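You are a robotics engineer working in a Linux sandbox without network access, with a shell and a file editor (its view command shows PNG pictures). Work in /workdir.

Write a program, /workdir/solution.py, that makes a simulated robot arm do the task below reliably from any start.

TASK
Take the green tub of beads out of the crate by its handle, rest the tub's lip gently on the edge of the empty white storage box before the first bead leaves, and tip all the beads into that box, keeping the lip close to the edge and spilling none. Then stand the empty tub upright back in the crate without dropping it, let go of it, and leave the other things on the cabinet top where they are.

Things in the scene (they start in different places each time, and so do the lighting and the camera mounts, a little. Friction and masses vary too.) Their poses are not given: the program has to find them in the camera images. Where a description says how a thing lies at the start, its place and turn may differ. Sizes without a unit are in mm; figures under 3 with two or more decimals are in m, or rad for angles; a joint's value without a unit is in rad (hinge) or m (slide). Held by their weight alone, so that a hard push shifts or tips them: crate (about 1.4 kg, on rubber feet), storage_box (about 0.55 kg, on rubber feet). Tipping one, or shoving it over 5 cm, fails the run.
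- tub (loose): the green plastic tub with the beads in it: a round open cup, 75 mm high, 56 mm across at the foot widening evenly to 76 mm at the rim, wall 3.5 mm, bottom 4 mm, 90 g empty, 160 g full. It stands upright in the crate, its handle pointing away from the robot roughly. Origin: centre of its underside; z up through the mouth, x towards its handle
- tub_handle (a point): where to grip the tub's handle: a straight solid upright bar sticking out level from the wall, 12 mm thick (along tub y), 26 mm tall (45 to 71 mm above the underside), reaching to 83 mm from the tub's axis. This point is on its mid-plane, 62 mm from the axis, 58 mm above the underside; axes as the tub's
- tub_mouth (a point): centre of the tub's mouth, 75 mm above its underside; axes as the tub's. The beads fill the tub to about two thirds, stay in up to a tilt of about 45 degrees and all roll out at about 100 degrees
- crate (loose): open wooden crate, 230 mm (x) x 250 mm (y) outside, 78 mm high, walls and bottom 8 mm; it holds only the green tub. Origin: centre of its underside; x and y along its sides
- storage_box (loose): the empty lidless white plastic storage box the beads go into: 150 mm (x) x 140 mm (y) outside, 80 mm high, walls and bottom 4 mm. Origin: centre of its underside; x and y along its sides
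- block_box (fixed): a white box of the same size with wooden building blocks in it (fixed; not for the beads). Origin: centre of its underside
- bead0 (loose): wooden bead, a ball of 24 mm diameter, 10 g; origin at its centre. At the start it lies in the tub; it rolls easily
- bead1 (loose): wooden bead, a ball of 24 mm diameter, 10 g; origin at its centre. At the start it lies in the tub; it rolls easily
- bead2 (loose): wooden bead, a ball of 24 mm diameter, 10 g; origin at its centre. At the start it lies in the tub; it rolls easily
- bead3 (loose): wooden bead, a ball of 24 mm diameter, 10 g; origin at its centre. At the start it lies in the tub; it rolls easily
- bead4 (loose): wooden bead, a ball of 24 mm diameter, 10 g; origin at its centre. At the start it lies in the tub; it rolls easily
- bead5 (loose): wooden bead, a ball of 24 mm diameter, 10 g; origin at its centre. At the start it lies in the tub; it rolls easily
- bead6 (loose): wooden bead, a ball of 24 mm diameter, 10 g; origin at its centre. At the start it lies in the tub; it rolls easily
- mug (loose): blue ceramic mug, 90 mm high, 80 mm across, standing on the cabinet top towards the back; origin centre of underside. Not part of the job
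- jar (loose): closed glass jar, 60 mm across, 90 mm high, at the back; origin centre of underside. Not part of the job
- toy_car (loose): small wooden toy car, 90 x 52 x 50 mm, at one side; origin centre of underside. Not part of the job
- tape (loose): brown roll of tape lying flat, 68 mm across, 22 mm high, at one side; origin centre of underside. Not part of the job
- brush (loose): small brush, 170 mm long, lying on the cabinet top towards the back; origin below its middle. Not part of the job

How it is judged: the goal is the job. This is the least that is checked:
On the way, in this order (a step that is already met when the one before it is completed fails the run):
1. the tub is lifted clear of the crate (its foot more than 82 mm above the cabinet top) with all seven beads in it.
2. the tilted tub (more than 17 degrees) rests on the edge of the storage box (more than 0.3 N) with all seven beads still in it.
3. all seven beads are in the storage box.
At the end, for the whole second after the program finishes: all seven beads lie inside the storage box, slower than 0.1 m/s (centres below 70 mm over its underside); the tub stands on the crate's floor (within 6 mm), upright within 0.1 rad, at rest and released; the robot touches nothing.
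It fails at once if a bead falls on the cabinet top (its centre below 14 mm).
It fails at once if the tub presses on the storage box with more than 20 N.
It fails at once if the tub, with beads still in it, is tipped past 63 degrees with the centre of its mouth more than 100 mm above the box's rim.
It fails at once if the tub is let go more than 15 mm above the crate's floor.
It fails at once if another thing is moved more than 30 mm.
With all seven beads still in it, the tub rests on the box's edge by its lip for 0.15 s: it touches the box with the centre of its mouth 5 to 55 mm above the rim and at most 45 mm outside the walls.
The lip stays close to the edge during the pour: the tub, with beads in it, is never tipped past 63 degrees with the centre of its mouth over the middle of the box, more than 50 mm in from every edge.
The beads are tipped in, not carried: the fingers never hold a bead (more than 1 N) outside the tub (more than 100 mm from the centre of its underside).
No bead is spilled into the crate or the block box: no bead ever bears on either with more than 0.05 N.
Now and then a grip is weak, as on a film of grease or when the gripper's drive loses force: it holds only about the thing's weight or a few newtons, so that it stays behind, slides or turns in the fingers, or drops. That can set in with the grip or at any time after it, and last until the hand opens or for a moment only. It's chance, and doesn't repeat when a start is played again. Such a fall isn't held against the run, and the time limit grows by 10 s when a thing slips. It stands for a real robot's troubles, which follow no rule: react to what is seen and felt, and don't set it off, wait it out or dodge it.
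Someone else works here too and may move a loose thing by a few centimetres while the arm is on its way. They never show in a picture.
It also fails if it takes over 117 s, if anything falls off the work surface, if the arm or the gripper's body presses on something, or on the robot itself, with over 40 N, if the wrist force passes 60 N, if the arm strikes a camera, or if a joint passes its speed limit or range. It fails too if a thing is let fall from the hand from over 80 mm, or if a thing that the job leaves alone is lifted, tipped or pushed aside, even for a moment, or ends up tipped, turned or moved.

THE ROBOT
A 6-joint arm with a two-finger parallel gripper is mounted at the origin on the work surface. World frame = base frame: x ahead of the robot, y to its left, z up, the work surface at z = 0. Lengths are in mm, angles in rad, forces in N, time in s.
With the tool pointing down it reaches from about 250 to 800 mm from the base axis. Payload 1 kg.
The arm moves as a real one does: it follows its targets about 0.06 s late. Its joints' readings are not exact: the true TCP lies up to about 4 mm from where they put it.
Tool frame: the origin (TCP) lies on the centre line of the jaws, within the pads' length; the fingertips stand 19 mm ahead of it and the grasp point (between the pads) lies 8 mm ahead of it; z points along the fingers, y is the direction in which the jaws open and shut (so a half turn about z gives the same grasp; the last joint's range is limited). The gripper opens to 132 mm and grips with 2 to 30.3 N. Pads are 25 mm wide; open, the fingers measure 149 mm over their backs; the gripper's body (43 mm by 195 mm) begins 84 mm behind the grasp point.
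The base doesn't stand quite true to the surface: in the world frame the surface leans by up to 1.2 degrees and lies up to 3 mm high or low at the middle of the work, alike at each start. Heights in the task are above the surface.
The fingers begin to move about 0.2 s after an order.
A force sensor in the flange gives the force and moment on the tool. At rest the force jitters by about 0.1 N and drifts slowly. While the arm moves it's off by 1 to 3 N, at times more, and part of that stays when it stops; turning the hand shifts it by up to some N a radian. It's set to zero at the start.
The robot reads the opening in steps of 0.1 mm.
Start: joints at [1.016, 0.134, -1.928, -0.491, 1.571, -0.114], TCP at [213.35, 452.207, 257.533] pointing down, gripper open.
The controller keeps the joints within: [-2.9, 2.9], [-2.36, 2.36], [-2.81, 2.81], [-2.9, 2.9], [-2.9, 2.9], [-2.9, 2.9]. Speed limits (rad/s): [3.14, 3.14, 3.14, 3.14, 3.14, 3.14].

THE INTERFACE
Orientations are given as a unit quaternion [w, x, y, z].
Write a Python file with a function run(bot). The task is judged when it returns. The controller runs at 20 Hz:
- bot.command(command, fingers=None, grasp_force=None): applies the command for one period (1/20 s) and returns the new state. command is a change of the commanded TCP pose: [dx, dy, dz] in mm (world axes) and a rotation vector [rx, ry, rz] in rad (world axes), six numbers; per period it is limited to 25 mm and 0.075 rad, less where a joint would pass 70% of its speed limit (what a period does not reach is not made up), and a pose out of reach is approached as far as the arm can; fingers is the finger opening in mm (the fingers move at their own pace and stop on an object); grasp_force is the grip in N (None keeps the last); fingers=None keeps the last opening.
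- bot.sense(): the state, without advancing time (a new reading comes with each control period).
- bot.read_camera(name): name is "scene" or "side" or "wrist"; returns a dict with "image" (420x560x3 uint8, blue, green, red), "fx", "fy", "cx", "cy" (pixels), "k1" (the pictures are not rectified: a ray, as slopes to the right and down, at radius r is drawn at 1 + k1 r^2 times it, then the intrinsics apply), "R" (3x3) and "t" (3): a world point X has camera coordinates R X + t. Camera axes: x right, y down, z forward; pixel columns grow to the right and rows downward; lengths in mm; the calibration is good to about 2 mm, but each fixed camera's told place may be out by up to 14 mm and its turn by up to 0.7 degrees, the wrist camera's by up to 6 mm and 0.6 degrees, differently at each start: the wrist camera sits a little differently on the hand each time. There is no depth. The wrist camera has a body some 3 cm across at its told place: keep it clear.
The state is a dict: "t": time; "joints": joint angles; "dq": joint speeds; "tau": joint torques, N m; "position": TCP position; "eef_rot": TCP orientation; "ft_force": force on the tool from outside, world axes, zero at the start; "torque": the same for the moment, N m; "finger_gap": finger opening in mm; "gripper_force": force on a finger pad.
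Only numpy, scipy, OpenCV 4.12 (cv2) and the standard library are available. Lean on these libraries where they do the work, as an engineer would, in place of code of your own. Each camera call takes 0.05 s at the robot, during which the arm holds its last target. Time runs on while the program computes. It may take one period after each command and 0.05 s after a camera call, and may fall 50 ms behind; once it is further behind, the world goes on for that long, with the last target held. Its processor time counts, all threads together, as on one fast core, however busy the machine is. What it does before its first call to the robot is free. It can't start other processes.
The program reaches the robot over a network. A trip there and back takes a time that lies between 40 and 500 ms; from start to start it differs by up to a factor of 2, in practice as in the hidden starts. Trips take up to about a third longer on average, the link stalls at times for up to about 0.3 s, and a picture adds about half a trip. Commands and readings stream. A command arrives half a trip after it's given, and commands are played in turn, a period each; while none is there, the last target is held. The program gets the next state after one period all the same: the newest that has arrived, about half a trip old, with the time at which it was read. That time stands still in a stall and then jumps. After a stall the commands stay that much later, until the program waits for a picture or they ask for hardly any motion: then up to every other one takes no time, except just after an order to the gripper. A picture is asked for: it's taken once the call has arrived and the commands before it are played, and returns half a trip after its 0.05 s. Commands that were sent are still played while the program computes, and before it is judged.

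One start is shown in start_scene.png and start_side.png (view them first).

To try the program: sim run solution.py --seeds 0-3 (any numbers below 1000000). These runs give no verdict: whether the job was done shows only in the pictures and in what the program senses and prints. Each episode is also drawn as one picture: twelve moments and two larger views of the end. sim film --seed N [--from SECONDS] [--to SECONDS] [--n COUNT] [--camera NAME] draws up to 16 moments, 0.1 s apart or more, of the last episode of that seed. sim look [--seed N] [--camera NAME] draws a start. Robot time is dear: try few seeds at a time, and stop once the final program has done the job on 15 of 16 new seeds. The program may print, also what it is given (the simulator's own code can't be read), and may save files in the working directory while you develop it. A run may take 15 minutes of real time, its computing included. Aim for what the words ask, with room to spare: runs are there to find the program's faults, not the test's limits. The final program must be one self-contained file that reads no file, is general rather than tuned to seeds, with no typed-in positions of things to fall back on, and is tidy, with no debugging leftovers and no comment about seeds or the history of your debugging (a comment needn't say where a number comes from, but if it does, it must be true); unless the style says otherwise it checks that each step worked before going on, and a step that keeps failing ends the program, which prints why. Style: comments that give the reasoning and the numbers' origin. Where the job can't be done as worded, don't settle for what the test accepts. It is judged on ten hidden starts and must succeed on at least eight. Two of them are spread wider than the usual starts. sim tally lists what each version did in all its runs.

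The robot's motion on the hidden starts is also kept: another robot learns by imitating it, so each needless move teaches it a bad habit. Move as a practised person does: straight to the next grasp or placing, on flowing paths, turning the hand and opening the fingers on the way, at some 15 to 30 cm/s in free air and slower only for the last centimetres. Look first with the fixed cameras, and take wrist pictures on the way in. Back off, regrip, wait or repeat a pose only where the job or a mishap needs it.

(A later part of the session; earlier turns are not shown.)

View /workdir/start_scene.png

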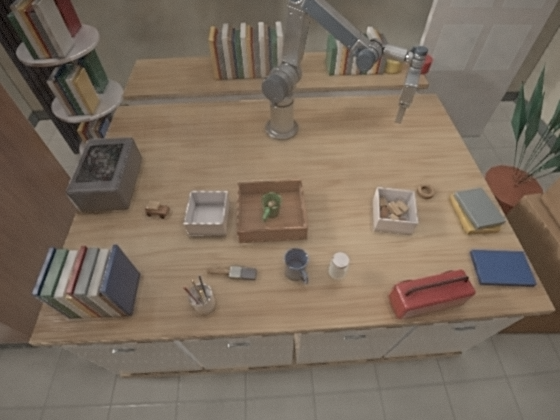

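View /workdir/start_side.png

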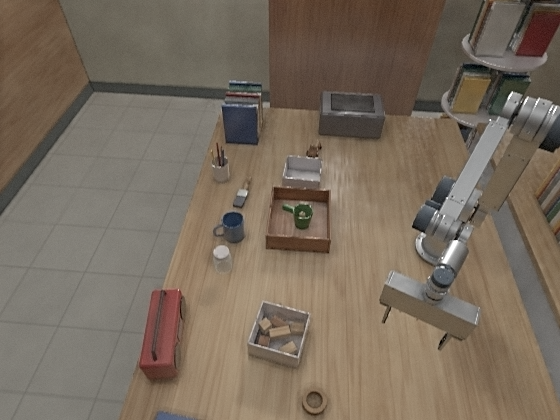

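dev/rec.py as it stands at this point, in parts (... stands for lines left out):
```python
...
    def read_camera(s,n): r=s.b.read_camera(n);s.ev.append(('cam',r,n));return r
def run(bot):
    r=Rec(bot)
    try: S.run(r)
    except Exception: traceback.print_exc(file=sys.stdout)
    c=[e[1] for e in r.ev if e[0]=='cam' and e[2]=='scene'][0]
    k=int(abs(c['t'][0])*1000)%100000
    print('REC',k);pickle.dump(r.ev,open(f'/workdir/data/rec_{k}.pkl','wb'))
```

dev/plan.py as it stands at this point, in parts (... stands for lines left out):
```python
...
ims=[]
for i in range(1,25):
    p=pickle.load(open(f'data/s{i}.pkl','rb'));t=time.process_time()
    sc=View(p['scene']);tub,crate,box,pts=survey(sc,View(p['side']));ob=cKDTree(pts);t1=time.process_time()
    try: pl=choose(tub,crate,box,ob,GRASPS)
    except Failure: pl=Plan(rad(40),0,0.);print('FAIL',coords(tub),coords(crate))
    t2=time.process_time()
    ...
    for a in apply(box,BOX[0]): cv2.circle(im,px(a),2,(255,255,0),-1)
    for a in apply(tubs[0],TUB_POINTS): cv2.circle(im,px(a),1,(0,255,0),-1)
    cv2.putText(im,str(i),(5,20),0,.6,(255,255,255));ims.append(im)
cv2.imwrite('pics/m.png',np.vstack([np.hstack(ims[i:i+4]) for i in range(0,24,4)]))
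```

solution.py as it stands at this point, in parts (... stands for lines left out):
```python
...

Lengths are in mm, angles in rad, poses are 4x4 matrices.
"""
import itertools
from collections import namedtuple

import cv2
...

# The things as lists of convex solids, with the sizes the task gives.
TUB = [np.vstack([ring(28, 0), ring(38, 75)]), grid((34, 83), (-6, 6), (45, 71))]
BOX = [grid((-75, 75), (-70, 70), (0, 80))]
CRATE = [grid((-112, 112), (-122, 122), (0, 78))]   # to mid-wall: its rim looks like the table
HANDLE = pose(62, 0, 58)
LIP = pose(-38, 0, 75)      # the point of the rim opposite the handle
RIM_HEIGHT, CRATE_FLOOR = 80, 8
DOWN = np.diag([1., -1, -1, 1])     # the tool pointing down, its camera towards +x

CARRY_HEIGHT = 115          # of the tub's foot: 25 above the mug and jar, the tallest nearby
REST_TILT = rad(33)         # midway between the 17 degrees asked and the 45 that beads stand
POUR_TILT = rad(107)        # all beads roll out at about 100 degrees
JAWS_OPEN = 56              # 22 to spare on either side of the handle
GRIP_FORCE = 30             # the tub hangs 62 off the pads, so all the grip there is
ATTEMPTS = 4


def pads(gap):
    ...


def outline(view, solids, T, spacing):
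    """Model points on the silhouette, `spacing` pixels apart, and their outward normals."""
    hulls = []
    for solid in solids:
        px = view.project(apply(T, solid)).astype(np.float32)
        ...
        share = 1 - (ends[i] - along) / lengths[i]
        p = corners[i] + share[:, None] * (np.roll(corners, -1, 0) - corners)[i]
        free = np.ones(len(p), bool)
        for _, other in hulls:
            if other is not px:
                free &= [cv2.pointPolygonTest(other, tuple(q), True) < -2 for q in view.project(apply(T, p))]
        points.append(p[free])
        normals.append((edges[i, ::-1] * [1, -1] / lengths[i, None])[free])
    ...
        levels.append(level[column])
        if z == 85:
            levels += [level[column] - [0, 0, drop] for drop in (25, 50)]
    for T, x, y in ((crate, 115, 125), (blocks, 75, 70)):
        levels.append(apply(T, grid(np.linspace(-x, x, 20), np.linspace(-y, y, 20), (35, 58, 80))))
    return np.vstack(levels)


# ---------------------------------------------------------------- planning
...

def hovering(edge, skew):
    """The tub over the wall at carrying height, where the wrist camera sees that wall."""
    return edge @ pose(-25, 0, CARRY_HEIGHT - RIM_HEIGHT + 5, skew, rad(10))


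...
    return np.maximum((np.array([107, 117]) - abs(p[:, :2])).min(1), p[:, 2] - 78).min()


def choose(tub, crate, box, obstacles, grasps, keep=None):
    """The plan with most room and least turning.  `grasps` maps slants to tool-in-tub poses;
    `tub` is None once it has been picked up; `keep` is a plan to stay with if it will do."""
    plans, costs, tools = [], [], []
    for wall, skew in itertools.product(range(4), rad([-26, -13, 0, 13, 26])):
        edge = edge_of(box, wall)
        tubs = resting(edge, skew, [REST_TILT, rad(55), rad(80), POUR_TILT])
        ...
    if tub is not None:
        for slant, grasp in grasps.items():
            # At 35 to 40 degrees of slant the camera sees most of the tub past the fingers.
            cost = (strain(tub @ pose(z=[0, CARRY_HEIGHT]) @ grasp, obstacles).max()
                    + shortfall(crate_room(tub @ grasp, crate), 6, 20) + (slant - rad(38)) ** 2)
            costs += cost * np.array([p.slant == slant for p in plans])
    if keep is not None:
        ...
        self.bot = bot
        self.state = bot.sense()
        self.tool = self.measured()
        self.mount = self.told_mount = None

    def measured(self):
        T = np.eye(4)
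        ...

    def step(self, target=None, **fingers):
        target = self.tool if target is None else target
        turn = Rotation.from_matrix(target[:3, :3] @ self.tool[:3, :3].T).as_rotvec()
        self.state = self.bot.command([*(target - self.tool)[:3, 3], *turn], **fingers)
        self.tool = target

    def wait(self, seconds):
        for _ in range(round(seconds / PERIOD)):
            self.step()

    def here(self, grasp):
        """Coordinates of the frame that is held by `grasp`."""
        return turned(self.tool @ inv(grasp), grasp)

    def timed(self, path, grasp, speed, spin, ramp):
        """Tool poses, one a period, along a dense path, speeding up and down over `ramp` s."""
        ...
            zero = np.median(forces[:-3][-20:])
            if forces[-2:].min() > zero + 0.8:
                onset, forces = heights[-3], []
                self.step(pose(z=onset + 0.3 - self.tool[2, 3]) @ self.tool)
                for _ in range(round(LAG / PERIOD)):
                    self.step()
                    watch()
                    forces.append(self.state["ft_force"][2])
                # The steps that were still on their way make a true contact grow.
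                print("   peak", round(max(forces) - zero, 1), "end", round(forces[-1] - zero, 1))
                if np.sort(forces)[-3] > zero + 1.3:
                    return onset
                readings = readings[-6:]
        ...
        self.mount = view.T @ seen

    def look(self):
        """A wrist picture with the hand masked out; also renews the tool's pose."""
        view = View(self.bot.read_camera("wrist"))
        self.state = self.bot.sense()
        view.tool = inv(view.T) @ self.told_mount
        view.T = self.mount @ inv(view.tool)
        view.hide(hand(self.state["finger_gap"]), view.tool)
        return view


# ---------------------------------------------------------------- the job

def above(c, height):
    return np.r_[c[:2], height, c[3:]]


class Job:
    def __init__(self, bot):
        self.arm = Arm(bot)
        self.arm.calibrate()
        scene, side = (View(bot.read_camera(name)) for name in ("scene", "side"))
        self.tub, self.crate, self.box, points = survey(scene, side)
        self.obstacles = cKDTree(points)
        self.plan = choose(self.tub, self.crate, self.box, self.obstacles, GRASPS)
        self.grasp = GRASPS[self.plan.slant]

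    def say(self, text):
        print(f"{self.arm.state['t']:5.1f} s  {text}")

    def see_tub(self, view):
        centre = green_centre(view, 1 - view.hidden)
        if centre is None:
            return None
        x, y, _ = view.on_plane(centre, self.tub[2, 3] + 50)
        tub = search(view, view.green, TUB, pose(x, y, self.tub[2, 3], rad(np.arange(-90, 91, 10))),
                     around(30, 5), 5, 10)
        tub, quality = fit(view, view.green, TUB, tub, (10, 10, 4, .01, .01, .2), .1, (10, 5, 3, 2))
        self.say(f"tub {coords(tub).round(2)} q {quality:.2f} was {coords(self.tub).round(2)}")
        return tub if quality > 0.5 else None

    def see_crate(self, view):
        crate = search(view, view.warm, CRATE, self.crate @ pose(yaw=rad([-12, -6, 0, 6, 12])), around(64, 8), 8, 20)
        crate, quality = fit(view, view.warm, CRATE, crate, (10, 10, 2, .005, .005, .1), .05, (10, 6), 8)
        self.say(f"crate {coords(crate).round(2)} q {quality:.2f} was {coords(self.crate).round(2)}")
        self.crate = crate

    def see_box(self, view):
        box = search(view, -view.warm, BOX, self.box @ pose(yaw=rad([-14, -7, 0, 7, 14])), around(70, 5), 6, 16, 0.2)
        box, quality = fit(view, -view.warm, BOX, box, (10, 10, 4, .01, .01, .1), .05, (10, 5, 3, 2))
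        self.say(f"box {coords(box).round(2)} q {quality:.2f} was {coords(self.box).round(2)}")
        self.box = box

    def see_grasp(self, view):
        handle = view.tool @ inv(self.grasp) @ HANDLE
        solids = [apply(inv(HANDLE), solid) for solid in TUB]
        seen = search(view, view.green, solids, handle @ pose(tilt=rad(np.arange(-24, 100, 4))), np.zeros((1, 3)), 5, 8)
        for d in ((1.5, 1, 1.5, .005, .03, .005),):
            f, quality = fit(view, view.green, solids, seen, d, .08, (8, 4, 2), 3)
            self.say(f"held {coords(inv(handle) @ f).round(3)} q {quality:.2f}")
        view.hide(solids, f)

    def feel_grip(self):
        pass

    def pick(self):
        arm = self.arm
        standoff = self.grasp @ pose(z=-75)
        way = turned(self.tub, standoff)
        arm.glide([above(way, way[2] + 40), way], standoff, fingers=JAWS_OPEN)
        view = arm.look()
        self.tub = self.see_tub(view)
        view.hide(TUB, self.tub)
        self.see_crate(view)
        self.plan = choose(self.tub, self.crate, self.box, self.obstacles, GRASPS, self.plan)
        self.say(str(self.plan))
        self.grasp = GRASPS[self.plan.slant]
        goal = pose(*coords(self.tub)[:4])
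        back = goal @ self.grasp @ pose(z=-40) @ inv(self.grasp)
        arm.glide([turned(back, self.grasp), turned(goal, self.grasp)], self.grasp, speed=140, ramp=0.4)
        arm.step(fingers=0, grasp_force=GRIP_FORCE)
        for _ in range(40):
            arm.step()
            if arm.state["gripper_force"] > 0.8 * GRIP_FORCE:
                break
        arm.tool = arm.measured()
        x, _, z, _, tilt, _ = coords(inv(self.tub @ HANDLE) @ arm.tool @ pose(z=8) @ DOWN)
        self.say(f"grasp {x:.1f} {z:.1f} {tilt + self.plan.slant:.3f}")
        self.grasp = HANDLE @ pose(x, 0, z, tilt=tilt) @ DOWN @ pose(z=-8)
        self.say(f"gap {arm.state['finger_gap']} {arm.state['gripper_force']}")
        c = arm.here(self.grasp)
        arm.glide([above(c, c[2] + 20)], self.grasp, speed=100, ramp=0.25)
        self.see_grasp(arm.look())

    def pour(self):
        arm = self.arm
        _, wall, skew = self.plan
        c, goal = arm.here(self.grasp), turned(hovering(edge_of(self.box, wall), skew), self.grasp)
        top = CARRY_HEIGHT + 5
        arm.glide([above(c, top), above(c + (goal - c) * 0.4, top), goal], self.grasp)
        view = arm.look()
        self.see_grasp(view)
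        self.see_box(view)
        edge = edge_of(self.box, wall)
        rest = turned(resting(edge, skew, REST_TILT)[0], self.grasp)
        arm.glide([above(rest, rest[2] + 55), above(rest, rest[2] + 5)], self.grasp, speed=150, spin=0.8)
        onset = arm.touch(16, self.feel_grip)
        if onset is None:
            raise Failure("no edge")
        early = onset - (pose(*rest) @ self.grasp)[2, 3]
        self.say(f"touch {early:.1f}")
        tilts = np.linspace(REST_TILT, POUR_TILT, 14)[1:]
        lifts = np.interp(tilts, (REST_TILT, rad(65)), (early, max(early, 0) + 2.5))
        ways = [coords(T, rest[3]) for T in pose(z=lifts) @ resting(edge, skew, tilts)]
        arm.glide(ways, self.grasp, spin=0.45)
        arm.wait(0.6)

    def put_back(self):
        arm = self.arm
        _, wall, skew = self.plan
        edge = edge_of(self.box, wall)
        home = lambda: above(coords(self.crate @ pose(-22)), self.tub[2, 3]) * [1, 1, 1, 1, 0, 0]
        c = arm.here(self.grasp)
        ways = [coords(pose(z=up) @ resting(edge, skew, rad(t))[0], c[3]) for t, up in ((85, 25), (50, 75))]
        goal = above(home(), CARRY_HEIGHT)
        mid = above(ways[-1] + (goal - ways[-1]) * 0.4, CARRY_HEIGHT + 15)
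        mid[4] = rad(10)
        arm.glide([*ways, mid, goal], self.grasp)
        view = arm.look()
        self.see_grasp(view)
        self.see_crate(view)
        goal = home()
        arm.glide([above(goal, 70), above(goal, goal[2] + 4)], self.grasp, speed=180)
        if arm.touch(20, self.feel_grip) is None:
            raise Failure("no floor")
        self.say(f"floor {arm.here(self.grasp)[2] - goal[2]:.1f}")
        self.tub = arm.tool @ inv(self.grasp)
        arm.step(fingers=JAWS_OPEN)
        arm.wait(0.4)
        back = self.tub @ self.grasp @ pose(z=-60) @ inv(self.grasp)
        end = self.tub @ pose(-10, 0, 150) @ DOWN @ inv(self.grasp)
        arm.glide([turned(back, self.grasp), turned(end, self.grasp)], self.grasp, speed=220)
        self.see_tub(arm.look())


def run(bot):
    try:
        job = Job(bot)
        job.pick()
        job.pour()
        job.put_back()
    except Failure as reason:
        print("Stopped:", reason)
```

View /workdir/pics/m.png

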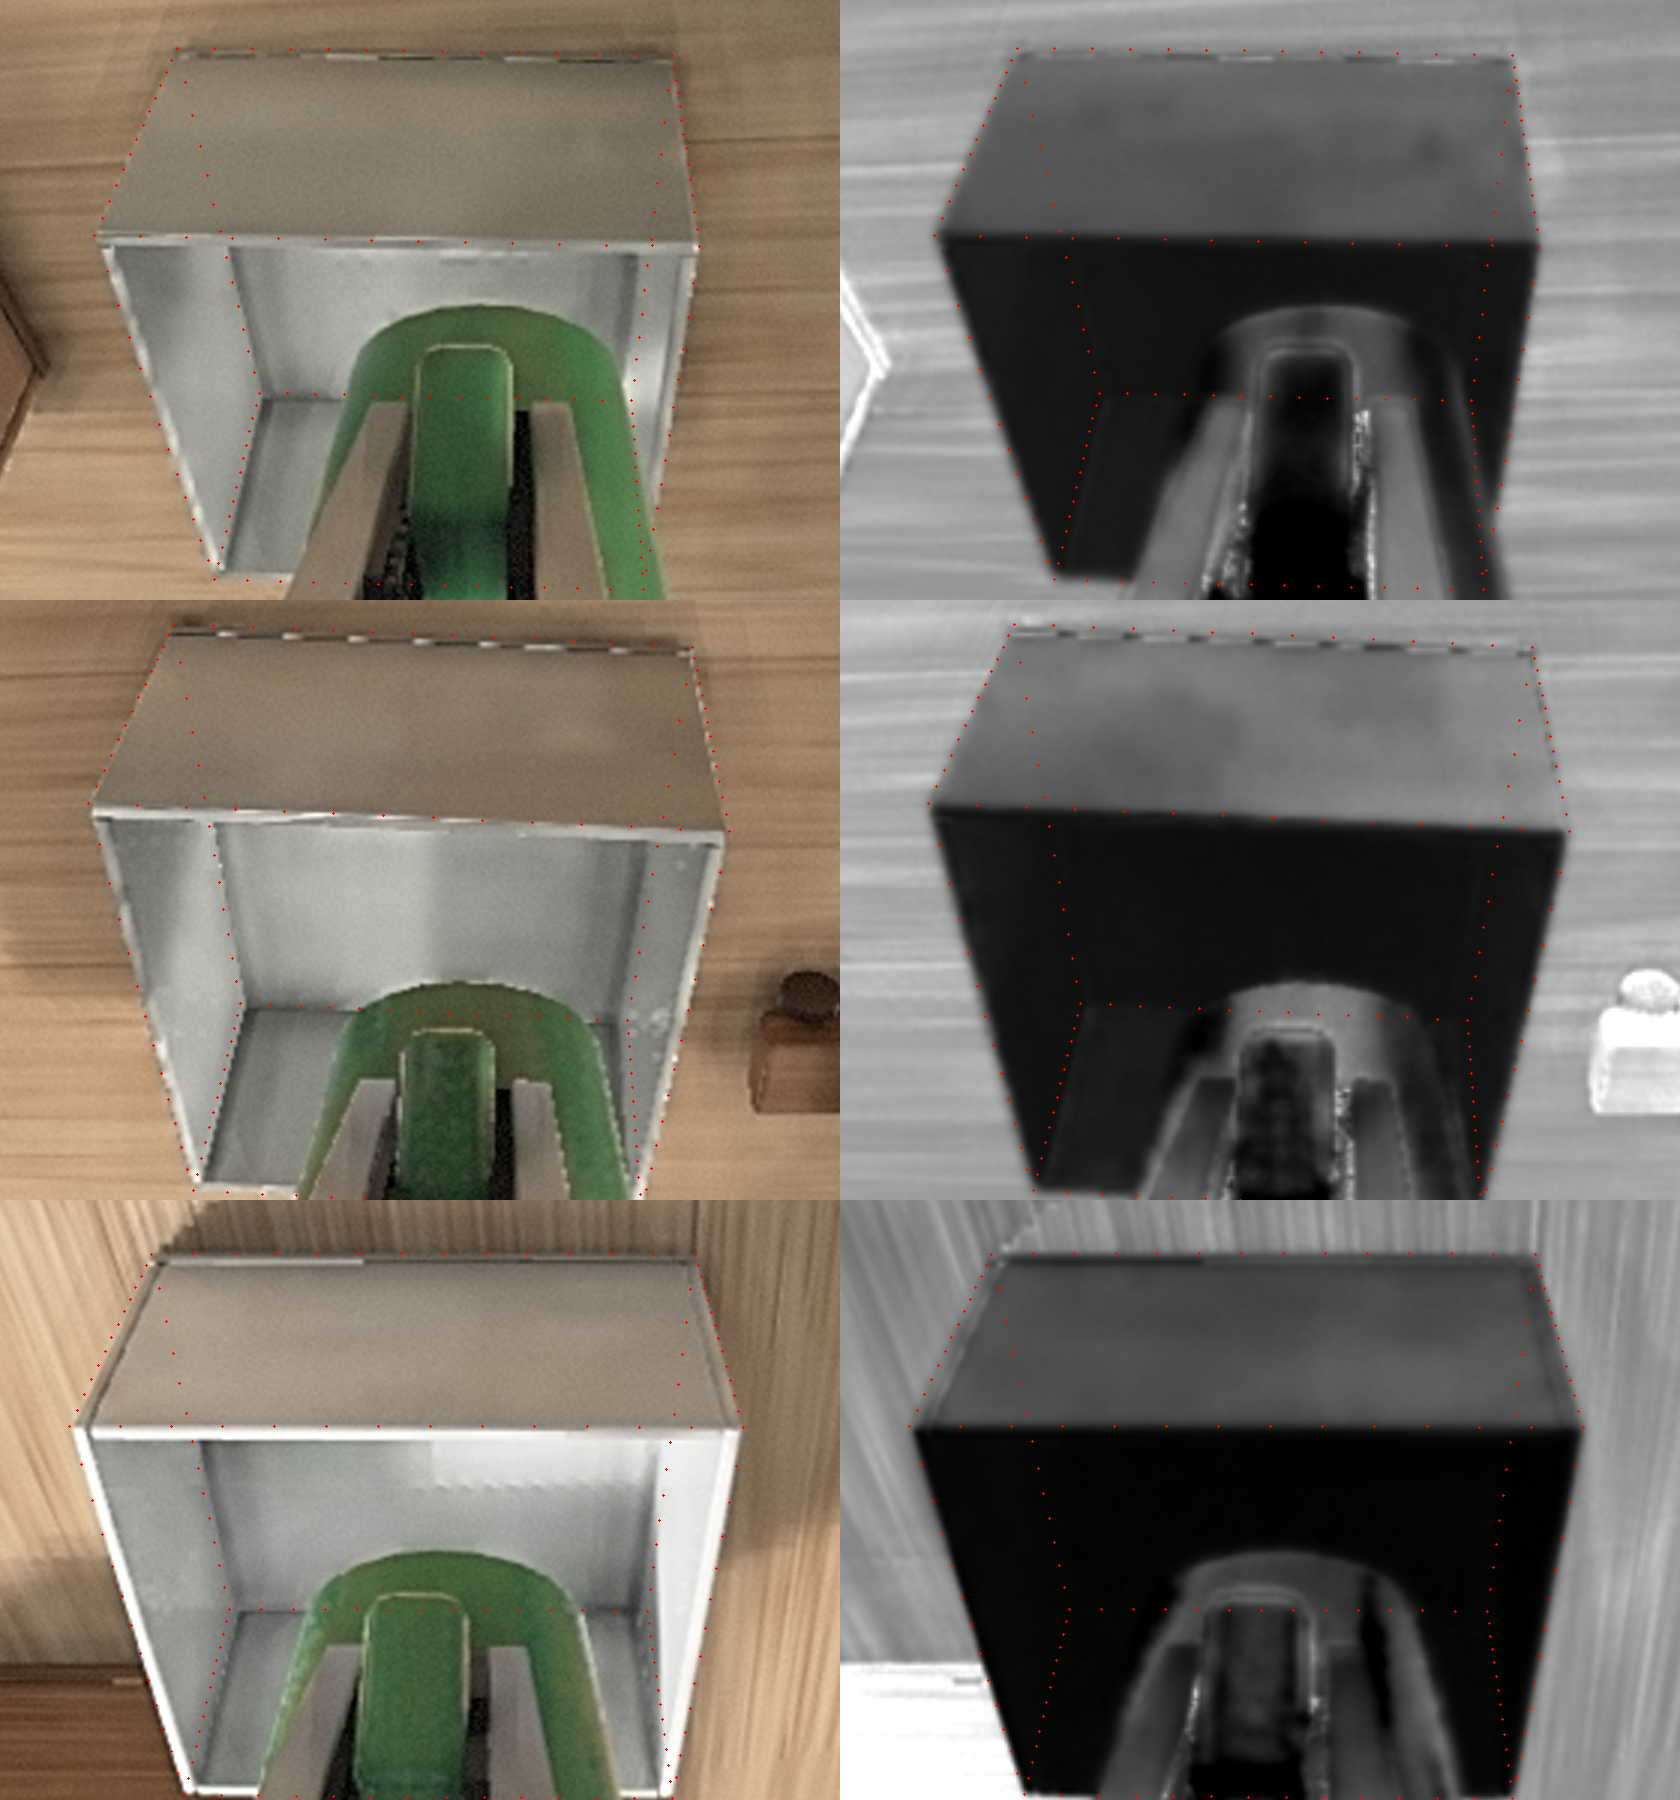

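```bash
cd /workdir; python3 - <<'E'
s=open('solution.py').read()
s=s.replace("import itertools\nfrom collections","import itertools\nfrom collections")
s=s.replace('''BOX = [grid((-75, 75), (-70, 70), (0, 80))]
''','''# The box's rim is a shape of its own, as its outer walls mirror the table's colour.  White
# bleeds some half a millimetre over its edges in the wrist pictures.
BOX = [grid((-75.5, 75.5), (-70.5, 70.5), zs) for zs in ((0, 80), [80])]
''')
s=s.replace('''    """Model points on the silhouette, `spacing` pixels apart, and their outward normals."""''','''    """Model points on the silhouette, `spacing` pixels apart, and their outward normals.
    A flat shape, of four corners, is traced whole."""''')
s=s.replace('''        for _, other in hulls:
            if other is not px:
''','''        for _, other in hulls:
            if other is not px and min(map(len, solids)) > 4:
''')
s=s.replace("CARRY_HEIGHT = 115          # of the tub's foot: 25 above the mug and jar, the tallest nearby",
"""CARRY_HEIGHT = 120          # of the tub's foot: 30 above the mug and jar, the tallest nearby
RETURN_HEIGHT = 135         # clears the walls even if the tub has swung down, 45 lower
HOME = -22                  # the tub's x in the crate that centres it with its handle""")
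s=s.replace("CARRY_HEIGHT - RIM_HEIGHT + 5, skew","CARRY_HEIGHT - RIM_HEIGHT, skew")
s=s.replace("ATTEMPTS = 4\n","ATTEMPTS = 4                # grasps; each round takes under 30 s of the 117\n")
# survey: crate handled apart
s=s.replace('''    for T, x, y in ((crate, 115, 125), (blocks, 75, 70)):
        levels.append(apply(T, grid(np.linspace(-x, x, 20), np.linspace(-y, y, 20), (35, 58, 80))))
    return np.vstack(levels)
''','''    return np.vstack([*levels, slab(blocks, 75, 70)])


def slab(T, x, y):
    """Obstacle points that fill a container of the given half sizes."""
    return apply(T, grid(np.linspace(-x, x, 20), np.linspace(-y, y, 20), (35, 58, 80)))
''')
s=s.replace('''def choose(tub, crate, box, obstacles, grasps, keep=None):''','''def choose(tub, crate, box, points, grasps, keep=None):''')
s=s.replace('''    plans, costs, tools = [], [], []
''','''    obstacles = cKDTree(np.vstack([points, slab(crate, 115, 125)]))
    plans, costs, tools = [], [], []
''')
s=s.replace('''            cost = (strain(tub @ pose(z=[0, CARRY_HEIGHT]) @ grasp, obstacles).max()
''','''            tubs = np.array([tub, tub @ pose(z=CARRY_HEIGHT), crate @ pose(HOME, 0, RETURN_HEIGHT)])
            cost = (strain(tubs @ grasp, obstacles).max()
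''')
s=s.replace("onset + 0.3 - self.tool","onset + 0.8 - self.tool").replace('''                print("   peak", round(max(forces) - zero, 1), "end", round(forces[-1] - zero, 1))
''','''                print("DBG   peak", round(max(forces) - zero, 1), "end", round(forces[-1] - zero, 1))
''')
s=s.replace('''        """A wrist picture with the hand masked out; also renews the tool's pose."""''','''        """A wrist picture, with the hand masked out and the tool's pose at the time."""''')
s=s.replace('''        view.hide(hand(self.state["finger_gap"]), view.tool)
''','''        view.hide(hand(self.state["finger_gap"]), view.tool)
        if norm((view.tool - self.tool)[:3, 3]) > 5:    # the controller has cut a step short
            print("DBG resync", view.tool[:3, 3] - self.tool[:3, 3])
            self.tool = view.tool
''')
a=s.index("def above(c, height)")
s=s[:a]+'''def above(c, height):
    """The coordinates `c` at another height."""
    return np.r_[c[:2], height, c[3:]]


class Job:
    """What is known of the things, and the steps of the job."""

    def __init__(self, bot):
        self.arm = Arm(bot)
        self.arm.calibrate()
        scene, side = (View(bot.read_camera(name)) for name in ("scene", "side"))
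        self.tub, self.crate, self.box, self.clutter = survey(scene, side)
        self.plan = None
        self.grasp = None       # the tool in the tub's frame
        self.full = True        # beads in the tub
        self.floor = None       # height of the crate's floor

    def say(self, text):
        print(f"{self.arm.state['t']:5.1f} s  {text}")

    # -- looking

    def see_tub(self, view):
        """Find the standing tub, and whether there are beads in it.  False if it is not seen."""
        centre = green_centre(view, 1 - view.hidden)
        if centre is None:
            return False
        z = self.tub[2, 3]
        x, y, _ = view.on_plane(centre, z + 60)
        tub = search(view, view.green, TUB, pose(x, y, z, rad(np.arange(-180, 180, 10))), around(30, 5), 5, 10)
        tub, quality = fit(view, view.green, TUB, tub, (10, 10, 6, .01, .01, .2), .1, (12, 6, 3, 2))
        self.say(f"DBG tub {coords(tub).round(2)} q {quality:.2f} was {coords(self.tub).round(2)}")
        if quality < 0.6:
            self.tub = pose(x, y, z, coords(self.tub)[3])
            return False
        # One bead covers a seventh of the mouth.
        mouth = (view.mask([ring(32, 75)], tub) > 0) & (view.hidden == 0)
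        self.tub, self.full = tub, np.mean(view.green[mouth] < 0) > 0.02
        self.say(f"DBG beads {np.mean(view.green[mouth] < 0):.3f}")
        view.hide(TUB, tub)
        return True

    def see_crate(self, view):
        crate = search(view, view.warm, CRATE, self.crate @ pose(yaw=rad([-12, -6, 0, 6, 12])),
                       around(56, 8), 8, 20, 0.2)
        crate, quality = fit(view, view.warm, CRATE, crate, (10, 10, 3, .01, .01, .1), .05, (10, 6), 8)
        self.say(f"DBG crate {coords(crate).round(2)} q {quality:.2f} was {coords(self.crate).round(2)}")
        if quality > 0.3:
            self.crate = crate

    def see_box(self, view):
        box = search(view, -view.warm, BOX, self.box @ pose(yaw=rad([-14, -7, 0, 7, 14])),
                     around(70, 5), 6, 20, 0.2)
        box, quality = fit(view, -view.warm, BOX, box, (10, 10, 5, .015, .015, .1), .05, (10, 5, 3, 2))
        self.say(f"DBG box {coords(box).round(2)} q {quality:.2f} was {coords(self.box).round(2)}")
        if quality > 0.5:
            self.box = box
        return quality > 0.5

    def see_grasp(self, view):
        """How far the tub's lip has shifted in the hand.  The pads leave it free only to
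        slide between them and to swing about the jaws' axis."""
        solids = [apply(inv(HANDLE), solid) for solid in TUB]
        expected = view.tool @ inv(self.grasp) @ HANDLE
        seen, quality = fit(view, view.green, solids, expected, (1.5, 1, 1.5, .005, .03, .005), .08, (6, 3, 2), 3)
        if quality < 0.7:
            slides = grid(np.arange(-16, 17, 4), [0], np.arange(-20, 13, 4)) @ expected[:3, :3].T
            seen = search(view, view.green, solids, expected @ pose(tilt=rad(np.arange(-48, 121, 6))), slides, 4, 8)
            seen, quality = fit(view, view.green, solids, seen, (4, 1, 4, .01, .1, .01), .08, (10, 5, 3, 2), 3)
        self.say(f"DBG held {coords(inv(expected) @ seen).round(3)} q {quality:.2f}")
        if quality < 0.5:
            raise Slip("the tub is not seen in the hand")
        view.hide(solids, seen)
        shift = norm(((seen - expected) @ inv(HANDLE) @ LIP)[:3, 3])
        if shift > SHIFTED:     # below that, the grasp as first seen from above is the truer
            self.say(f"the tub has shifted {shift:.0f} mm in the fingers")
            self.grasp = HANDLE @ inv(seen) @ view.tool
        return shift

    # -- feeling

    def held(self):
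        if self.arm.state["finger_gap"] < 8:        # the handle is 12 thick
            raise Slip("the fingers have closed on nothing")

    def held_firmly(self):
        self.held()
        if self.arm.state["gripper_force"] < GRIP_FORCE / 3:
            raise Slip("the grip has gone weak")

    # -- steps

    def inspect(self):
        """Go over the tub and look down on it.  The height also backs the hand off it."""
        arm, overhead = self.arm, pose(35, 0, 150) @ DOWN
        for _ in range(3):
            before = self.tub
            goal = turned(pose(*coords(self.tub)[:4]), overhead)
            here = arm.here(overhead)
            if norm(here[:2] - goal[:2]) < 60:      # out of the crate first
                via = above(here, goal[2] - 20)
            else:
                via = above(goal, goal[2] + 50)
            arm.glide([via, goal], overhead, fingers=JAWS_OPEN)
            view = arm.look()
            if self.see_tub(view):
                break
        else:
            raise Failure("the tub is not seen standing upright")
        if self.floor is None:
            # The first close look shows the fixed cameras' error, which is 20 mm at most.
            error = np.r_[np.clip((self.tub - before)[:2, 3], -20, 20), 0]
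            self.crate, self.box = pose(*error) @ self.crate, pose(*error) @ self.box
            self.clutter = self.clutter + error
            self.floor = self.tub[2, 3]
        self.see_crate(view)

    def in_crate(self):
        x, y, _ = apply(inv(self.crate), self.tub[:3, 3])
        return abs(x) < 107 and abs(y) < 117

    def pick(self):
        """Grip the handle, and lift a little to see that the tub comes along."""
        arm = self.arm
        self.plan = choose(self.tub, self.crate, self.box, self.clutter, GRASPS, self.plan)
        self.say(f"DBG {np.degrees(self.plan.slant):.0f} {self.plan.wall} {np.degrees(self.plan.skew):.0f}")
        self.grasp = GRASPS[self.plan.slant]
        tub = pose(*coords(self.tub)[:4])
        arm.glide([turned(tub @ pose(8, 0, 40), self.grasp), turned(tub, self.grasp)], self.grasp, speed=170)
        arm.step(fingers=0, grasp_force=GRIP_FORCE)
        for _ in range(round(2 / PERIOD)):
            arm.step()
            if arm.state["finger_gap"] < 14 and arm.state["gripper_force"] > 0.8 * GRIP_FORCE:
                break
        # The arm is at rest, so its reading is current.  The jaws have centred the handle.
        arm.tool = arm.measured()
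        x, _, z, _, tilt, _ = coords(inv(self.tub @ HANDLE) @ arm.tool @ pose(z=8) @ DOWN)
        self.say(f"DBG grasp {x:.1f} {z:.1f} {tilt + self.plan.slant:.3f}")
        self.grasp = HANDLE @ pose(x, 0, z, tilt=tilt) @ DOWN @ pose(z=-8)
        gripped = arm.here(self.grasp)
        nominal = self.grasp
        try:
            self.held_firmly()
            if arm.state["finger_gap"] > 15:
                raise Slip("the fingers have closed on something other than the handle")
            # Should the tub only pivot on its foot, 20 mm tilt it by 13 degrees: no spill.
            arm.glide([above(gripped, gripped[2] + 20)], nominal, 100, ramp=0.25, watch=self.held_firmly)
            if self.see_grasp(arm.look()) > SHIFTED:
                raise Slip("the tub has not come along")
            self.held_firmly()
        except Slip as reason:
            self.say(f"{reason}: setting it down to grip again")
            # Not quite all the way down, as the handle may have slid lower in the fingers.
            sunk = max(gripped[2] - (arm.tool @ inv(self.grasp))[2, 3], 0)
            arm.glide([above(gripped, gripped[2] + sunk)], nominal, 60, ramp=0.25)
            self.release()
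            return False
        return True

    def rest_lip(self):
        """Carry the tub to the box and rest it on the edge.  Returns how much higher than
        expected the edge was felt."""
        arm = self.arm
        for _ in range(4):
            here = arm.here(self.grasp)
            goal = turned(hovering(edge_of(self.box, self.plan.wall), self.plan.skew), self.grasp)
            top = CARRY_HEIGHT + self.floor
            arm.glide([above(here, top), above(here + 0.4 * (goal - here), top), goal], self.grasp,
                      watch=self.held_firmly)
            view = arm.look()
            self.see_grasp(view)
            if not self.see_box(view):
                continue
            wall = self.plan.wall
            self.plan = choose(None, self.crate, self.box, self.clutter, {self.plan.slant: self.grasp}, self.plan)
            self.say(f"DBG {np.degrees(self.plan.slant):.0f} {self.plan.wall} {np.degrees(self.plan.skew):.0f}")
            if self.plan.wall != wall:      # the box has been moved too near something
                continue
            # Out over the wall first: the foot ends up outside it and below its top.
            rest = resting(edge_of(self.box, wall), self.plan.skew, REST_TILT)[0]
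            c = turned(rest, self.grasp)
            arm.glide([above(c, goal[2]), above(c, c[2] + 30), above(c, c[2] + 5)], self.grasp, 170, 0.8,
                      watch=self.held_firmly)
            onset = arm.touch(15, self.held_firmly)
            if onset is not None:
                return onset - (rest @ self.grasp)[2, 3]
            self.say("the edge was not felt: looking again")
        raise Failure("the edge of the storage box is not found")

    def pour(self):
        arm = self.arm
        early = self.rest_lip()
        self.say(f"the lip rests on the edge, {early:+.1f} mm from where it was seen")
        # What was felt may be a sideways error, which counts for ever less as the tub turns
        # level.  It is faded out, and the lip eases 2.5 mm off so as not to drag the box.
        edge, skew = edge_of(self.box, self.plan.wall), self.plan.skew
        tilts = np.linspace(REST_TILT, POUR_TILT, 14)[1:]
        lifts = np.interp(tilts, (REST_TILT, rad(65)), (early + 0.8, max(early, 0) + 2.5))
        yaw = arm.here(self.grasp)[3]
        # At this pace the beads leave a few at a time.  Stopping half way would help nothing,
        # so only a lost tub ends it.
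        arm.glide([coords(T, yaw) for T in pose(z=lifts) @ resting(edge, skew, tilts)], self.grasp,
                  spin=0.45, watch=self.held)
        arm.wait(0.3)       # the last bead needs 0.2 s for the length of the tub
        self.full = False
        return [coords(pose(z=up) @ resting(edge, skew, rad(tilt))[0], yaw) for tilt, up in ((85, 25), (50, 80))]

    def landing(self, height):
        """The tub at its place in the crate, its lowest point `height` above the floor, and as
        upright as the arm can hold it: fully so unless it has swung in the fingers."""
        x, y, _, yaw, _, _ = coords(self.crate)
        slant = -coords(self.grasp @ DOWN)[4]
        tilt = 0. if slant < self.plan.slant + rad(8) else slant - self.plan.slant
        foot_edge = pose(x, y, self.floor + height, yaw) @ pose(HOME - 28 + 28 * np.sin(tilt))
        return foot_edge, tilt

    def put_back(self, ways):
        """Go by `ways` to the crate, stand the tub in it and let go."""
        arm = self.arm

        def placed(height, righted=1.):
            foot_edge, tilt = self.landing(height)
            return foot_edge @ pose(tilt=tilt * righted) @ pose(28)

        goal = coords(placed(RETURN_HEIGHT - CRATE_FLOOR))
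        via = ways[-1] + 0.4 * (goal - ways[-1])
        via[2], via[4] = goal[2] + 10, goal[4]
        arm.glide([*ways, via, goal], self.grasp, watch=self.held)
        view = arm.look()
        self.see_grasp(view)
        self.see_crate(view)
        arm.glide([coords(placed(70)), coords(placed(4))], self.grasp, 200, watch=self.held)
        onset = arm.touch(20, self.held)
        if onset is None:
            raise Failure("the crate's floor is not felt")
        self.say(f"DBG floor {onset - (placed(0) @ self.grasp)[2, 3]:.1f}")
        self.tub = placed(0, 0)
        self.release()

    def release(self):
        self.arm.step(fingers=JAWS_OPEN)
        self.arm.wait(0.35)     # the fingers start 0.2 s after the order

    def recover(self):
        """After a slip on the way: set the tub down if it is still in the hand, else find it."""
        arm = self.arm
        arm.brake()
        view = arm.look()
        try:
            self.held()
            self.see_grasp(view)
            here = arm.here(self.grasp)
            self.put_back([above(here, max(here[2], RETURN_HEIGHT))])
        except Slip:
            self.say("the tub has fallen")
            x, y, _, yaw, _, _ = arm.here(self.grasp)
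            self.tub = pose(x, y, self.floor, yaw)

    def do(self):
        for attempt in range(ATTEMPTS + 1):
            self.inspect()
            if attempt and not self.full and self.in_crate():
                self.say("done: the tub stands empty in the crate")
                return
            if attempt == ATTEMPTS or not self.pick():
                continue
            try:
                here = self.arm.here(self.grasp)
                self.put_back(self.pour() if self.full else [above(here, RETURN_HEIGHT)])
            except Slip as reason:
                self.say(reason)
                self.recover()
        raise Failure(f"not done after {ATTEMPTS} grasps")


def run(bot):
    try:
        Job(bot).do()
    except Failure as reason:
        print("Stopped:", reason)
'''
s=s.replace("GRIP_FORCE = 30 ","SHIFTED = 6                 # a shift of the lip in the hand that is beyond measuring noise\nGRIP_FORCE = 30 ")
s=s.replace('''        turn = Rotation.from_matrix(target[:3, :3] @ self.tool[:3, :3].T).as_rotvec()
        self.state = self.bot.command([*(target - self.tool)[:3, 3], *turn], **fingers)
        self.tool = target
''','''        turn = Rotation.from_matrix(target[:3, :3] @ self.tool[:3, :3].T).as_rotvec()
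        self.state = self.bot.command([*(target - self.tool)[:3, 3], *turn], **fingers)
        self.motion, self.tool = np.r_[(target - self.tool)[:3, 3], turn], target

    def brake(self):
        """Run out of an interrupted move, so as not to jolt what is in the hand."""
        for motion in np.outer((0.75, 0.5, 0.25, 0), self.motion):
            target = self.tool.copy()
            target[:3, :3] = Rotation.from_rotvec(motion[3:]).as_matrix() @ target[:3, :3]
            target[:3, 3] += motion[:3]
            self.step(target)
''').replace("        self.mount = self.told_mount = None\n","        self.motion = np.zeros(6)\n        self.mount = self.told_mount = None\n")
open('solution.py','w').write(s)
r=open('dev/rec.py').read()
r=r.replace('''    try: S.run(r)
    except Exception: traceback.print_exc(file=sys.stdout)
''','''    j=None
    try:
        j=S.Job(r);j.do()
    except S.Failure as e: print('Stopped',e)
    except Exception: traceback.print_exc(file=sys.stdout)
    if j:
        a=j.arm;g=S.pose(-70,0,190)@S.DOWN;c=S.coords(j.box);c[3]=0;h=a.here(g)
        a.glide([S.above(h,max(h[2],10)),c],g,speed=400);r.read_camera('wrist')
''')
open('dev/rec.py','w').write(r)
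p=open('dev/plan.py').read().replace("choose(tub,crate,box,ob,","choose(tub,crate,box,pts,").replace("ob=cKDTree(pts)","ob=cKDTree(np.vstack([pts,slab(crate,115,125)]))")
open('dev/plan.py','w').write(p)
E
cat > dev/last.py <<'E'
import sys,pickle,cv2,numpy as np
ims=[]
for k in sys.argv[1:]:
    c=[e[1]['image'] for e in pickle.load(open(f'data/rec_{k}.pkl','rb')) if e[0]=='cam']
    im=np.hstack([c[-2][40:340,130:430],c[-1][:300,130:430]]);cv2.putText(im,k,(5,20),0,.6,(255,0,0),2);ims.append(im)
while len(ims)%3: ims.append(ims[0]*0)
cv2.imwrite('pics/m.png',np.vstack([np.hstack(ims[i:i+3]) for i in range(0,len(ims),3)]))
E
python3 dev/plan.py;  sim run dev/rec.py --seeds 9-12 | tee dev/out.txt; python3 dev/last.py $(grep REC dev/out.txt | awk '{print $2}')
```

View /workdir/pics/m.png

```text
1 [ 585. -264.] -10.0 40.0 3 13.0 [0.   0.   0.04 0.   0.03] room 136.0 -1.67 -2.01 0.76 0.41 0.05
2 [442. -91.] 20.0 30.0 1 -13.0 [0.   0.   0.16 0.   0.83] room 50.0 -2.27 -0.91 2.61 0.35 0.07
3 [ 516. -251.] -10.0 40.0 0 0.0 [0.   0.   0.   0.   0.47] room 78.0 -1.94 -2.47 0.41 0.4 0.05
4 [ 500. -112.] 20.0 40.0 0 26.0 [0.   0.   0.07 0.   0.01] room 56.0 -2.12 -2.41 0.67 0.35 0.06
5 [424. 264.] -10.0 40.0 1 -13.0 [0.   0.   0.   0.   0.01] room 120.0 -2.24 -2.44 0.73 0.36 0.06
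6 [548. 345.] -20.0 40.0 1 0.0 [0.   0.   0.04 0.   0.01] room 83.0 -1.72 -1.68 1.01 0.44 0.06
7 [470.  -0.] 20.0 30.0 1 -13.0 [0.  0.  0.3 0.  0. ] room 165.0 -2.24 -0.89 2.54 0.41 0.08
8 [ 386. -302.] -10.0 40.0 0 0.0 [0.   0.   0.   0.   0.01] room 139.0 -2.23 -2.51 0.67 0.5 0.09
9 [458.  70.] 10.0 40.0 3 -13.0 [0.   0.   0.   0.   0.01] room 51.0 -2.21 -0.87 2.46 0.48 0.09
10 [443.  32.] -20.0 50.0 0 -26.0 [0.   0.   0.02 0.   0.2 ] room 95.0 -2.36 -2.55 0.36 0.48 0.07
11 [ 462. -347.] 0.0 40.0 0 0.0 [0.   0.   0.   0.   0.01] room 114.0 -1.93 -2.33 0.61 0.37 0.05
12 [ 528. -114.] 0.0 40.0 1 0.0 [0.   0.   0.   0.02 0.01] room 131.0 -1.92 -0.79 2.5 0.42 0.06
13 [431. 141.] 0.0 50.0 0 -13.0 [0.   0.   0.02 0.   0.21] room 106.0 -2.33 -2.42 0.49 0.46 0.07
14 [ 428. -350.] 10.0 40.0 0 0.0 [0.   0.   0.   0.   0.01] room 103.0 -2.03 -2.24 0.76 0.36 0.05
15 [ 499. -170.] -10.0 40.0 0 13.0 [0.   0.   0.   0.   0.01] room 63.0 -2.08 -2.48 0.56 0.36 0.05
16 [470. -25.] 0.0 40.0 0 26.0 [0.   0.   0.01 0.   0.09] room 74.0 -2.26 -2.52 0.68 0.34 0.05
17 [ 459. -341.] 0.0 40.0 0 0.0 [0.   0.   0.   0.   0.01] room 138.0 -1.95 -2.28 0.68 0.36 0.05
18 [ 489. -329.] 10.0 30.0 0 13.0 [0.   0.   0.38 0.   0.  ] room 108.0 -1.83 -2.31 0.81 0.33 0.06
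19 [ 435. -306.] 0.0 40.0 0 0.0 [0.   0.   0.   0.   0.01] room 126.0 -2.08 -2.41 0.65 0.34 0.05
20 [ 572. -282.] 20.0 40.0 0 26.0 [0.   0.   0.08 0.   0.01] room 51.0 -1.68 -1.57 1.06 0.39 0.06
21 [420. 334.] -20.0 40.0 0 13.0 [0.   0.   0.09 0.   0.01] room 166.0 -2.04 -2.59 0.33 0.4 0.06
22 [423. 313.] 0.0 40.0 0 0.0 [0.   0.   0.04 0.   0.01] room 85.0 -2.04 -2.56 0.4 0.41 0.06
23 [610. -59.] 0.0 40.0 3 -13.0 [0.   0.04 0.02 0.   0.01] room 91.0 -1.67 -0.67 2.29 0.38 0.06
24 [532.  55.] -20.0 50.0 3 -26.0 [0.   0.   0.   0.   0.21] room 41.0 -2.22 -1.01 2.57 0.38 0.07
seed 9: ran (39.69 s, 0.4 s of it while the program computed)
  peaks (forces smoothed over 0.04 s; joint_speed as a share of its limit): {'wrist_N': 19.18, 'joint_speed': 0.53}; upsets: ['storage_box was moved 22 mm at 11.8 s']
  printed:
      4.7 s  DBG tub [ 436.07 -266.36   12.74    0.22   -0.02   -0.  ] q 0.97 was [ 422.75 -254.73    8.      0.17   -0.      0.  ]
      4.7 s  DBG beads 0.303
      4.7 s  DBG crate [ 435.99 -275.47    0.68    0.05    0.01   -0.  ] q 0.72 was [ 462.73 -269.97   -0.72    0.06    0.     -0.  ]
      4.7 s  DBG 30 3 -13
      6.6 s  DBG grasp -0.7 2.6 0.027
      7.5 s  DBG held [-0.937 -0.548  2.943  0.006  0.041  0.003] q 0.96
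     10.3 s  DBG held [-2.971 -0.281  1.013 -0.004  0.045 -0.009] q 0.93
     10.3 s  DBG box [464.86  59.94  -3.34   0.08   0.    -0.02] q 0.83 was [471.77  57.91   0.22   0.08  -0.     0.  ]
     10.3 s  DBG 30 3 0
     17.3 s  the edge was not felt: looking again
     18.9 s  DBG held [-2.557  0.183 -0.192 -0.    -0.055  0.009] q 0.85
     18.9 s  DBG box [485.19  62.41  -3.16   0.06   0.    -0.02] q 0.83 was [464.86  59.94  -3.34   0.08   0.    -0.02]
     18.9 s  DBG 30 3 0
    DBG   peak 4.7 end 4.2
     23.6 s  the lip rests on the edge, -1.7 mm from where it was seen
     30.8 s  DBG held [-0.593  0.014  1.156 -0.005 -0.063  0.001] q 1.00
     30.8 s  the tub has shifted 7 mm in the fingers
     30.8 s  DBG crate [ 449.55 -274.43   -0.19    0.05    0.01   -0.02] q 0.97 was [ 435.99 -275.47    0.68    0.05    0.01   -0.  ]
    DBG   peak 8.2 end 7.8
     34.6 s  DBG floor -1.1
     36.3 s  DBG tub [ 425.12 -276.22   13.06    0.09   -0.     -0.01] q 0.83 was [ 427.58 -275.61   12.74    0.05   -0.      0.  ]
     36.3 s  DBG beads 0.000
     36.3 s  DBG crate [ 436.96 -274.53   -1.12    0.07   -0.01   -0.02] q 0.64 was [ 449.55 -274.43   -0.19    0.05    0.01   -0.02]
     36.3 s  done: the tub stands empty in the crate
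    REC 31055
seed 10: ran (29.49 s, 0.33 s of it while the program computed)
  peaks (forces smoothed over 0.04 s; joint_speed as a share of its limit): {'wrist_N': 4.77, 'joint_speed': 0.53}
  printed:
      4.8 s  DBG tub [ 463.81 -293.44   11.94   -0.38   -0.01   -0.02] q 0.98 was [ 457.09 -278.24    8.     -0.35   -0.      0.  ]
      4.8 s  DBG beads 0.409
      4.8 s  DBG crate [ 477.53 -301.41   -2.8    -0.08    0.02   -0.  ] q 0.99 was [ 491.22 -297.9    -0.52   -0.08    0.      0.  ]
      4.8 s  DBG 40 3 -13
      6.9 s  DBG grasp -0.5 0.8 0.009
      7.7 s  DBG held [-0.965 -0.138 -0.768  0.    -0.022  0.001] q 0.99
     10.0 s  DBG held [-4.009  0.967 -1.57  -0.001 -0.01  -0.008] q 0.91
     10.0 s  DBG box [439.88  17.04  -1.87   0.06   0.01  -0.01] q 0.82 was [450.22  17.12   0.43   0.05  -0.    -0.  ]
     10.0 s  DBG 40 3 -13
    DBG   peak 3.7 end 1.7
     13.6 s  the lip rests on the edge, +2.1 mm from where it was seen
     20.7 s  DBG held [-2.88   0.593 -0.484 -0.001 -0.014 -0.007] q 0.97
     20.7 s  DBG crate [ 474.87 -301.4    -1.87   -0.08    0.01   -0.01] q 0.95 was [ 477.53 -301.41   -2.8    -0.08    0.02   -0.  ]
    DBG   peak 5.6 end 4.1
     24.3 s  DBG floor 0.1
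     26.2 s  DBG tub [ 453.47 -299.13   12.82   -2.06    0.01    0.01] q 0.90 was [ 452.94 -299.64   11.94   -0.08   -0.      0.  ]
     26.2 s  DBG beads 0.000
     26.2 s  DBG crate [ 477.28 -301.68   -2.51   -0.08    0.02   -0.02] q 0.98 was [ 474.87 -301.4    -1.87   -0.08    0.01   -0.01]
     26.2 s  done: the tub stands empty in the crate
    REC 40609
seed 11: ran (59.63 s, 0.68 s of it while the program computed)
  peaks (forces smoothed over 0.04 s; joint_speed as a share of its limit): {'wrist_N': 7.41, 'joint_speed': 0.56}
  printed:
      3.3 s  DBG tub [428.95 358.33   1.1    0.05  -0.01  -0.  ] q 0.99 was [418.33 346.82   8.     0.    -0.     0.  ]
      3.3 s  DBG beads 0.364
      3.3 s  DBG crate [457.45 362.17  -3.77  -0.1    0.    -0.02] q 0.92 was [461.12 378.22  -0.82  -0.11   0.     0.  ]
      3.3 s  DBG 40 0 0
      5.5 s  DBG grasp -0.3 2.0 0.015
      6.4 s  DBG held [ 0.089 -0.91  -3.027  0.001  0.04  -0.006] q 0.95
      6.4 s  the tub has shifted 7 mm in the fingers
      6.4 s  the tub has not come along: setting it down to grip again
      8.9 s  DBG tub [431.53 358.94  -0.12   0.06   0.    -0.  ] q 0.96 was [428.95 358.33   1.1    0.05  -0.01  -0.  ]
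      8.9 s  DBG beads 0.347
      8.9 s  DBG crate [458.38 362.41  -4.44  -0.1    0.01  -0.02] q 0.91 was [457.45 362.17  -3.77  -0.1    0.    -0.02]
      8.9 s  DBG 40 0 0
     11.0 s  DBG grasp 0.4 0.2 -0.003
     12.0 s  DBG held [-1.177 -0.985 -0.915  0.002 -0.005 -0.004] q 0.98
     13.7 s  the grip has gone weak
     14.5 s  DBG held [-5.454 -0.3   -9.737  0.003  0.142 -0.007] q 1.01
     14.5 s  the tub has shifted 25 mm in the fingers
     16.9 s  DBG held [ 1.646  0.189  0.073  0.001  0.002 -0.007] q 1.00
     16.9 s  DBG crate [465.97 361.71  -4.81  -0.1    0.01  -0.02] q 0.90 was [458.38 362.41  -4.44  -0.1    0.01  -0.02]
    DBG   peak 0.5 end 0.2
    DBG   peak 6.5 end 6.0
     22.7 s  DBG floor -3.8
     24.6 s  DBG tub [453.76 361.46   1.13   1.77  -0.02   0.01] q 0.93 was [448.1  363.43   1.1   -0.1   -0.     0.  ]
     24.6 s  DBG beads 0.357
     24.6 s  DBG crate [458.68 362.31  -4.32  -0.1    0.01  -0.02] q 0.90 was [465.97 361.71  -4.81  -0.1    0.01  -0.02]
     24.6 s  DBG 40 0 0
     28.9 s  DBG grasp -1.4 0.6 0.019
     28.9 s  the fingers have closed on nothing: setting it down to grip again
     30.9 s  DBG tub [455.43 361.98   0.32  -0.12   0.02  -0.02] q 0.93 was [453.76 361.46   1.13   1.77  -0.02   0.01]
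     30.9 s  DBG beads 0.345
     30.9 s  DBG crate [455.54 352.78  -2.97  -0.1    0.01  -0.02] q 0.86 was [458.68 362.31  -4.32  -0.1    0.01  -0.02]
     30.9 s  DBG 40 0 0
     34.0 s  DBG grasp 0.8 -0.6 -0.015
     34.9 s  DBG held [-3.255 -1.07  -0.596  0.002 -0.007 -0.001] q 0.98
     38.6 s  DBG held [-4.221 -0.047 -0.819  0.    -0.008 -0.007] q 0.84
     38.6 s  DBG box [ 473.31 -336.07    4.37   -0.07    0.     -0.03] q 0.98 was [ 472.27 -335.24    0.25   -0.05   -0.     -0.  ]
     38.6 s  DBG 40 0 0
    DBG   peak 4.9 end 4.9
     41.4 s  the lip rests on the edge, +3.9 mm from where it was seen
     49.5 s  DBG held [-4.711 -0.112 -1.944  0.001 -0.019 -0.007] q 0.90
     49.5 s  DBG crate [465.6  361.55  -5.48  -0.1    0.01  -0.01] q 0.95 was [455.54 352.78  -2.97  -0.1    0.01  -0.02]
    DBG   peak 7.8 end 7.4
     53.2 s  DBG floor -0.8
     55.3 s  DBG tub [440.65 362.22   1.75  -2.08   0.02   0.01] q 0.88 was [443.7  363.65   1.1   -0.1   -0.     0.  ]
     55.3 s  DBG beads 0.000
     55.3 s  DBG crate [458.57 362.31  -4.33  -0.1    0.01  -0.02] q 0.91 was [465.6  361.55  -5.48  -0.1    0.01  -0.01]
     55.3 s  done: the tub stands empty in the crate
    REC 11085
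seed 12: ran (8.95 s, 0.23 s of it while the program computed)
  peaks (forces smoothed over 0.04 s; joint_speed as a share of its limit): {'wrist_N': 2.38, 'joint_speed': 0.27}
  printed:
      5.7 s  DBG tub [ 386.46 -332.71   16.09   -1.94    0.01    0.  ] q 0.84 was [ 386.24 -330.86    8.      0.     -0.      0.  ]
      5.7 s  DBG beads 0.231
      5.7 s  DBG crate [ 457.55 -334.52    1.58   -0.04    0.03   -0.  ] q 0.40 was [ 428.88 -326.8    -0.44   -0.06    0.     -0.  ]
    Stopped no wall of the storage box leaves room to pour
    REC 23128
seed 9 drawn, picture: /workdir/pics/film_37_9.png
seed 10 drawn, picture: /workdir/pics/film_37_10.png
seed 11 drawn, picture: /workdir/pics/film_37_11.png
seed 12 drawn, picture: /workdir/pics/film_37_12.png
4 run
```

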